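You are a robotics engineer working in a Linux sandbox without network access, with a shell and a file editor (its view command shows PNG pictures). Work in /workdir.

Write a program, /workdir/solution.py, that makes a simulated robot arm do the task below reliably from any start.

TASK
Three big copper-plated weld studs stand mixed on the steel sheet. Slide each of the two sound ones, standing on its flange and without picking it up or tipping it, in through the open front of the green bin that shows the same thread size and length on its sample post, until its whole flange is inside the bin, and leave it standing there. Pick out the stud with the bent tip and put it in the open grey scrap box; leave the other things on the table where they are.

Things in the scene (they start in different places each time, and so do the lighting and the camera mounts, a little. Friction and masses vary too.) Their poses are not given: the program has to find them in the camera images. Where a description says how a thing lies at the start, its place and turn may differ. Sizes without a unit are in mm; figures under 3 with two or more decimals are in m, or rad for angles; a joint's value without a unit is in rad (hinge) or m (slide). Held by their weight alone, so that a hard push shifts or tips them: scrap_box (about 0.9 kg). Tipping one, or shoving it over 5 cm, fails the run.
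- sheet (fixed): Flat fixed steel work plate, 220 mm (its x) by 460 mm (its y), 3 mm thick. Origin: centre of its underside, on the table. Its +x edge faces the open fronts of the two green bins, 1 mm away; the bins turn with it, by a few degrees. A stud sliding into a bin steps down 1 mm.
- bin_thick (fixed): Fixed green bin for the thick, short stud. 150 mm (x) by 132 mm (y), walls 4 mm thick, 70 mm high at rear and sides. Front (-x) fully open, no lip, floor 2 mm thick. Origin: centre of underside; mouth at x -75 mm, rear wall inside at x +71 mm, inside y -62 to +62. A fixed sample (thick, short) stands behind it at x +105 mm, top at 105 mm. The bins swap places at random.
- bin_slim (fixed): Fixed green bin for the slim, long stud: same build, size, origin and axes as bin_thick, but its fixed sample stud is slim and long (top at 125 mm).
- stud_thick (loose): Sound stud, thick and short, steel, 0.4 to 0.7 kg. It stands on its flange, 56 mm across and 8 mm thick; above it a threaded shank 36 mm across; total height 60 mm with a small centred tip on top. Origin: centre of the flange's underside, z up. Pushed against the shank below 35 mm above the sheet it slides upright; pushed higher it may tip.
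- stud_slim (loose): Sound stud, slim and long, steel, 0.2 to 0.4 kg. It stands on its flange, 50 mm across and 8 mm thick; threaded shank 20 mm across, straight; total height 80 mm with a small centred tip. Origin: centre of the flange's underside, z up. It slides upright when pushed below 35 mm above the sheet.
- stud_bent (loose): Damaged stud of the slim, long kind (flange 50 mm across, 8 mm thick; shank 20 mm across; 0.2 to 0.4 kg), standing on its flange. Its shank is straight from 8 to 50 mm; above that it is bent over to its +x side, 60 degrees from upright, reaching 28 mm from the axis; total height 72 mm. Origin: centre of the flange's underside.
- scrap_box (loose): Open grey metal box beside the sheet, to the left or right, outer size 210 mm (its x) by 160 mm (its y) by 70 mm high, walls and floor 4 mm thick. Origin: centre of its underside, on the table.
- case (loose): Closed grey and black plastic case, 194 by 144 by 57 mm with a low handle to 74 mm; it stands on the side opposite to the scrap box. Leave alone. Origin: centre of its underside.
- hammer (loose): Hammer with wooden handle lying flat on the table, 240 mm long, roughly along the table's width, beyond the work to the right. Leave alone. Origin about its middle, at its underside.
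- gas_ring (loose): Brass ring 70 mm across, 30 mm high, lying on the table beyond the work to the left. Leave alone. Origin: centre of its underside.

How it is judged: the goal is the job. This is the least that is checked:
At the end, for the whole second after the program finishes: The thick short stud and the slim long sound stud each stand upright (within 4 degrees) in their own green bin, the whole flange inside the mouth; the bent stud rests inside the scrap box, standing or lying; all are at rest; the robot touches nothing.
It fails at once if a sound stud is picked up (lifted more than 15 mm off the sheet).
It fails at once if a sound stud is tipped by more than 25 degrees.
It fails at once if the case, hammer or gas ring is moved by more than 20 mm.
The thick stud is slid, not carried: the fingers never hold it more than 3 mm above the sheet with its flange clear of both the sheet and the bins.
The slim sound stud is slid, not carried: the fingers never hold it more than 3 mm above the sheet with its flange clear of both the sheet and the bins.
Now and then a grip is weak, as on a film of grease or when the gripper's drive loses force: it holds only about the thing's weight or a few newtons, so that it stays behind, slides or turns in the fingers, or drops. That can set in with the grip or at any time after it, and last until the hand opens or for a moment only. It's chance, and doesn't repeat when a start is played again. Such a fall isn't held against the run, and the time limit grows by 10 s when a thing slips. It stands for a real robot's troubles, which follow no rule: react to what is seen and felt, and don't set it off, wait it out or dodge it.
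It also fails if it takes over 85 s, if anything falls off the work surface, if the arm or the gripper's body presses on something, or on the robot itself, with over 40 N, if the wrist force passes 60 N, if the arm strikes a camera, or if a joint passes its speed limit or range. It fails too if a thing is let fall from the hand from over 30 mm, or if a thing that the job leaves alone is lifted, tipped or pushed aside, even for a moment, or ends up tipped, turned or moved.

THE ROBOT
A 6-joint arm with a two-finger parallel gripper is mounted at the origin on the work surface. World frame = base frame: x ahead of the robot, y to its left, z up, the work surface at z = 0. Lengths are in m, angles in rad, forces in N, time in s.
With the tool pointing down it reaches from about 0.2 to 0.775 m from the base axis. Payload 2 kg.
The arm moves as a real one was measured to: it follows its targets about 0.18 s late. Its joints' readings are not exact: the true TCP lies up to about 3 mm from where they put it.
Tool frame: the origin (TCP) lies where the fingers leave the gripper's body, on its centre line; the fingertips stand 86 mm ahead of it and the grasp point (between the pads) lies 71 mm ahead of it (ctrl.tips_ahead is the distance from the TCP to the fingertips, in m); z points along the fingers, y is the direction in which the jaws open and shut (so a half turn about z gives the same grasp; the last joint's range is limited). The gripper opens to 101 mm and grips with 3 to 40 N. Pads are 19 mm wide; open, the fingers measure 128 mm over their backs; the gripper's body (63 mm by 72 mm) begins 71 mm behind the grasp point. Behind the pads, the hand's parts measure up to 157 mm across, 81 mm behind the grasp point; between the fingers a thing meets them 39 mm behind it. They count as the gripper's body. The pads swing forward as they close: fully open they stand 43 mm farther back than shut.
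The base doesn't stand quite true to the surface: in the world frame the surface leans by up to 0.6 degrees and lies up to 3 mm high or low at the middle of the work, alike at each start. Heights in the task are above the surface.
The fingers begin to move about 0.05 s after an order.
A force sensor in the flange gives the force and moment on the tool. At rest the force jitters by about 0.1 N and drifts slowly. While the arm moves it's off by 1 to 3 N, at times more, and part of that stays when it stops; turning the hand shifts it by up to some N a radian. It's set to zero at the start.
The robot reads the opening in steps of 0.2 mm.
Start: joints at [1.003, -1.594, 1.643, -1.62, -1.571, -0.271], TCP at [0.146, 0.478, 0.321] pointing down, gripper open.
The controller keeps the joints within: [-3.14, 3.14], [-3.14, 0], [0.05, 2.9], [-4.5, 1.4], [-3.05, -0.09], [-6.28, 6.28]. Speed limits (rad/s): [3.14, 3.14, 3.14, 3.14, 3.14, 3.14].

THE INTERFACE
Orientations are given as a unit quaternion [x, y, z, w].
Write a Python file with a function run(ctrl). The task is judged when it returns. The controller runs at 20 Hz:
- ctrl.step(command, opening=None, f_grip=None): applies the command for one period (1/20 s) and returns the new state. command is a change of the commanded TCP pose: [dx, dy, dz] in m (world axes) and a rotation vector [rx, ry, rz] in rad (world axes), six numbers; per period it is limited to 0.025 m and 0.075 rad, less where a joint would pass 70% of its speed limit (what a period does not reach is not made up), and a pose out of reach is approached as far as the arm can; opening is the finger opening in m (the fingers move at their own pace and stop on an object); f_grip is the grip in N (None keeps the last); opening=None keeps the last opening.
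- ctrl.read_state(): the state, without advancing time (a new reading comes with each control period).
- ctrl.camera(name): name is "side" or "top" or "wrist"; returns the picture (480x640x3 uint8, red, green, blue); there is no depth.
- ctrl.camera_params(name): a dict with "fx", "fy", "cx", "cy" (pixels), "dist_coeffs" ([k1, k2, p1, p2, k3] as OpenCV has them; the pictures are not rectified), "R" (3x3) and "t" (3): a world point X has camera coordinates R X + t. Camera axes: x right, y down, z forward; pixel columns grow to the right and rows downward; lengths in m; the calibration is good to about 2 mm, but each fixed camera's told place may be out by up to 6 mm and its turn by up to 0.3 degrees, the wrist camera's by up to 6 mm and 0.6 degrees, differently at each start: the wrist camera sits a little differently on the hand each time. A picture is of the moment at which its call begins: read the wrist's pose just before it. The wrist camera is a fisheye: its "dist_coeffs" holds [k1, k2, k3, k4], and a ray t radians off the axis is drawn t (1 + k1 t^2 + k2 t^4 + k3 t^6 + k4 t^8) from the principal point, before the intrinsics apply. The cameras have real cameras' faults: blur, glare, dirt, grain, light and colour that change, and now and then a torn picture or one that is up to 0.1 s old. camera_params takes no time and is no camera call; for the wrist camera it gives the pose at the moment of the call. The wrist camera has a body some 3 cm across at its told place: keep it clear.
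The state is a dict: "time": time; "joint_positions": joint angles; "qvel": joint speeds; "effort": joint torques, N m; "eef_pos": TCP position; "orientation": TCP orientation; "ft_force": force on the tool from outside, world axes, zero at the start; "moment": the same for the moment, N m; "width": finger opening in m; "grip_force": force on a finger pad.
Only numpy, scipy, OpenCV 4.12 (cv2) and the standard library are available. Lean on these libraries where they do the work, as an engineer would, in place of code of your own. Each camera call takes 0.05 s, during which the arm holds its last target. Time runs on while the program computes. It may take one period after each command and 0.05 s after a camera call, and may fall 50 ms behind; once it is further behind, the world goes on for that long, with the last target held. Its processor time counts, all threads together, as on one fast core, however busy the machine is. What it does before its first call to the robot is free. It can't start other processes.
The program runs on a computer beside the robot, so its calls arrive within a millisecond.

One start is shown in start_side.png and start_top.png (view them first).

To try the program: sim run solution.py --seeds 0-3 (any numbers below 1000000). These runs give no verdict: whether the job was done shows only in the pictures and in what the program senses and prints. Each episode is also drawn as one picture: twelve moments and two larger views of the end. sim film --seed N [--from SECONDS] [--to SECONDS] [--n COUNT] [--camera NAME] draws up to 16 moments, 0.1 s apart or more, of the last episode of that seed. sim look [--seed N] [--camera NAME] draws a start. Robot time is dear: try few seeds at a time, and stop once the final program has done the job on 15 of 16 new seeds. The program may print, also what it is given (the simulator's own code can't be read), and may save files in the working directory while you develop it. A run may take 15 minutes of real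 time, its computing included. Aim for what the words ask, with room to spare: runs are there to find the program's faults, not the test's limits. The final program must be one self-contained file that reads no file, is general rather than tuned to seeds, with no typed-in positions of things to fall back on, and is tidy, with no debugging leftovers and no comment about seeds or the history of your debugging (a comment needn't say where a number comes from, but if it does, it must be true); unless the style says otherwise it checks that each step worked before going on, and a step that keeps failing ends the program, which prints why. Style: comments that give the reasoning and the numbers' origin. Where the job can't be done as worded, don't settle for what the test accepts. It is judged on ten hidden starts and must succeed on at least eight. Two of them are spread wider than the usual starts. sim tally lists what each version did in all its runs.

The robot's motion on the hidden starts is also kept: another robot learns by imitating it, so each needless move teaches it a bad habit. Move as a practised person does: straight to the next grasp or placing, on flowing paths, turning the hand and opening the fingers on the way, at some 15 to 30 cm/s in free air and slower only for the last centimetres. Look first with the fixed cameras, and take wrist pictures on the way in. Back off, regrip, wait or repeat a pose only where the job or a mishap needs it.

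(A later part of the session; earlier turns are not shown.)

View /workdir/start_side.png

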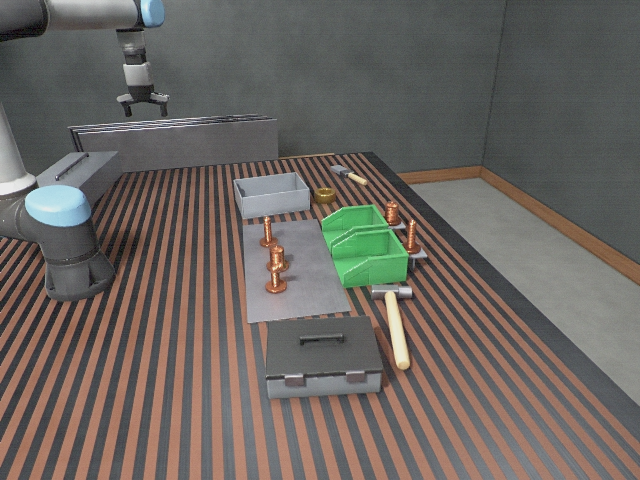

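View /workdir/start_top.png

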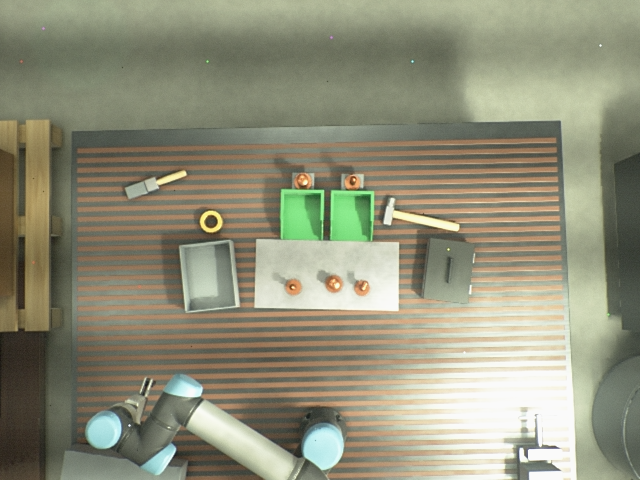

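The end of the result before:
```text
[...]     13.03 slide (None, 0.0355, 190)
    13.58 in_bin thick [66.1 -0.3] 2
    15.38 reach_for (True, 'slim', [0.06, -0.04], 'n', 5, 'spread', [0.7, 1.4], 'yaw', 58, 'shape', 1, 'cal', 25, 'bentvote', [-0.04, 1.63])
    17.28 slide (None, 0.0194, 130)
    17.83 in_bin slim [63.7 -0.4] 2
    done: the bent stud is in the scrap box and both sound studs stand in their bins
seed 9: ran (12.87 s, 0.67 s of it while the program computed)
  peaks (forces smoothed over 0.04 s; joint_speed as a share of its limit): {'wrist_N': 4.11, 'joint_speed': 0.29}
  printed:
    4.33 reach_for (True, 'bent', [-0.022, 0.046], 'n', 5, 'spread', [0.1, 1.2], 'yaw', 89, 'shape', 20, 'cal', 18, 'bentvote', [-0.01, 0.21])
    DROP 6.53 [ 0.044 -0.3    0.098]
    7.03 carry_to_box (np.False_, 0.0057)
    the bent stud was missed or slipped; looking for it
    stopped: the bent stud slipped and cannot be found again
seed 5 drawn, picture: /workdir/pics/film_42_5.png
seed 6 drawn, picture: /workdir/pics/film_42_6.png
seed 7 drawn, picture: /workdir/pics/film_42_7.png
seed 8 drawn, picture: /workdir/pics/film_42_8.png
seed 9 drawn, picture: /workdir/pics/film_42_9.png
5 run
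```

```bash
cd /workdir; cat > t7.py <<'E'
import pickle,sys,cv2,numpy as np
R=[]
for sd in sys.argv[1:]:
    P=pickle.load(open('d/run%s.pkl'%sd,'rb'))['pics']
    W=[x for x in P if x[0]=='wrist' and x[3]['time']>6 and abs(x[3]['eef_pos'][2]-.29)<.01 and np.abs(x[3]['qvel']).max()<.1][:3]
    row=[(np.sqrt(x[1]/np.percentile(x[1],98)).clip(0,1)*255).astype('u1')[...,::-1] for x in W]
    if row: R.append(np.hstack((row+[row[0]*0]*3)[:3]))
cv2.imwrite('a.png',np.vstack(R))
E
python3 t7.py 5 6 7 9; sim film --seed 7 --from 6.5 --to 15.5 --n 12 --camera wrist
```

View /workdir/a.png

View /workdir/pics/film_42_5.png

```text
picture: /workdir/pics/part_0_7.png
```

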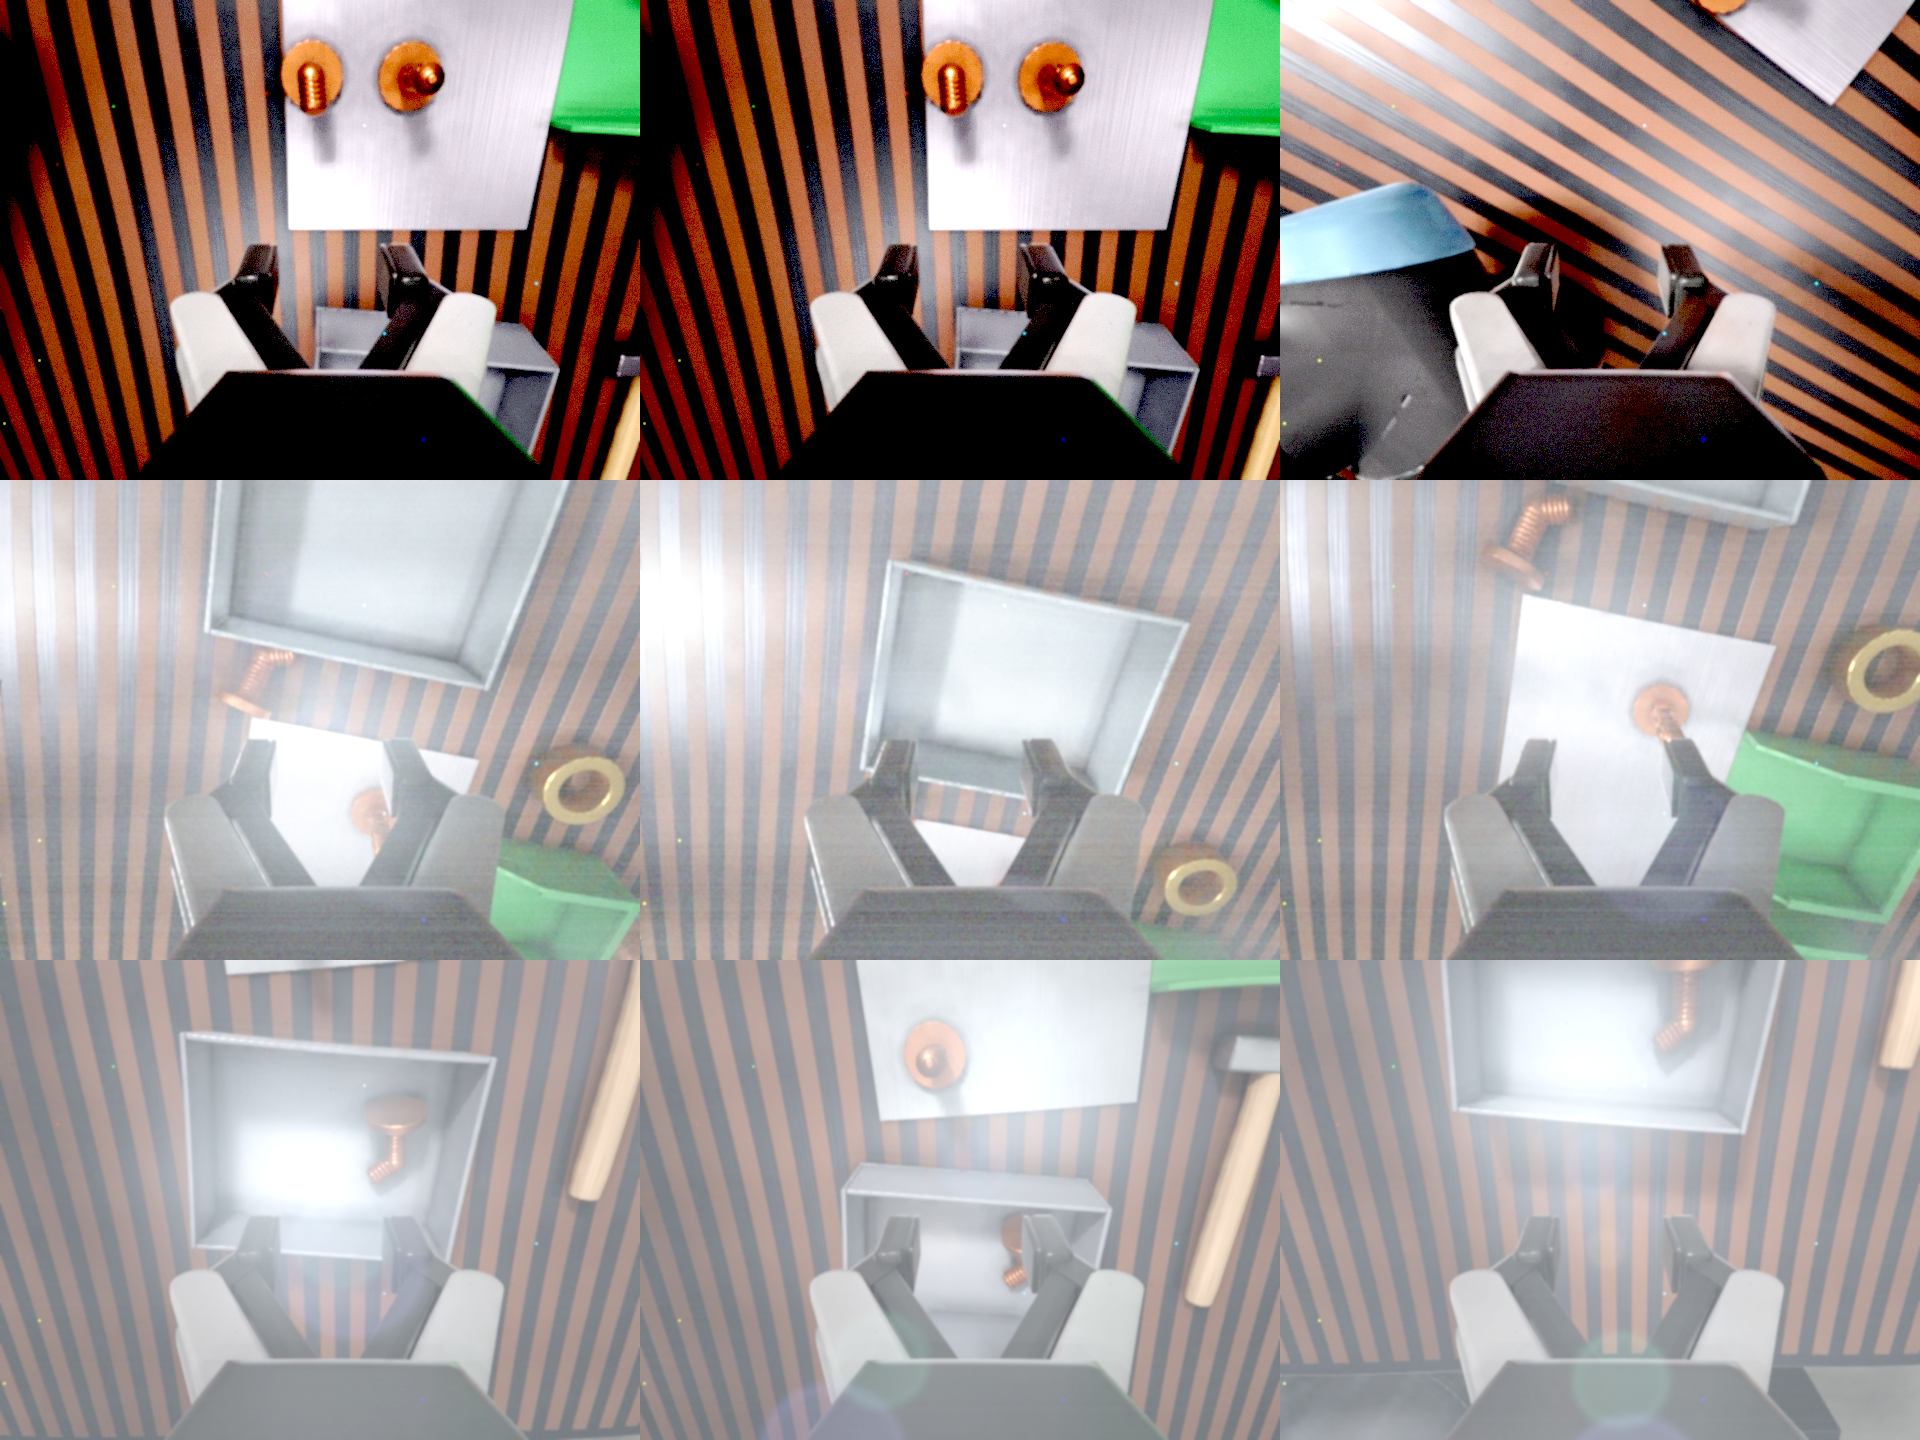

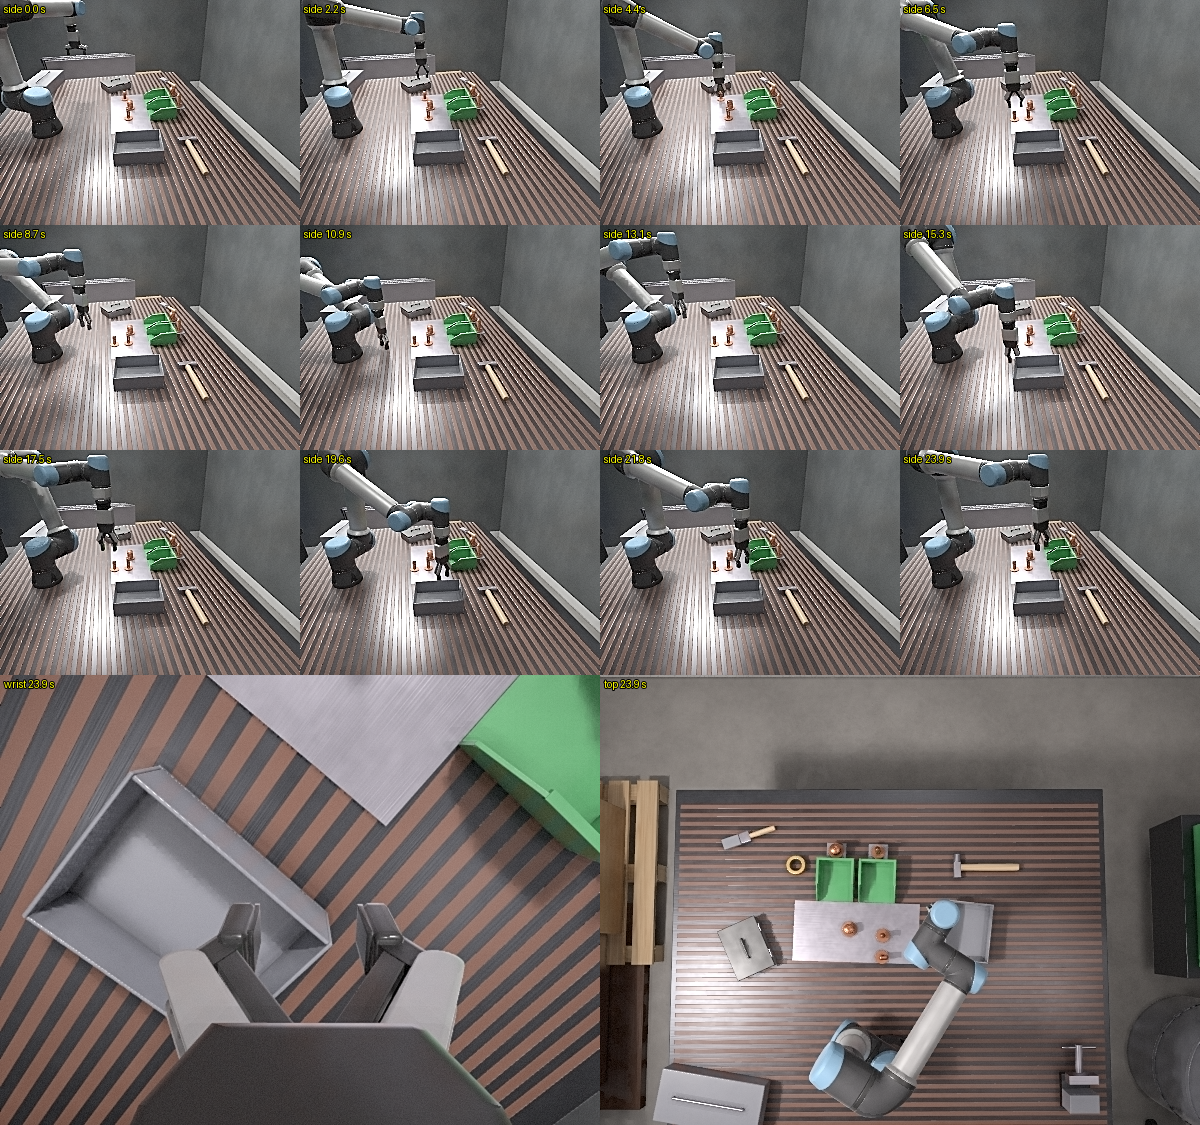

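View /workdir/pics/part_0_7.png

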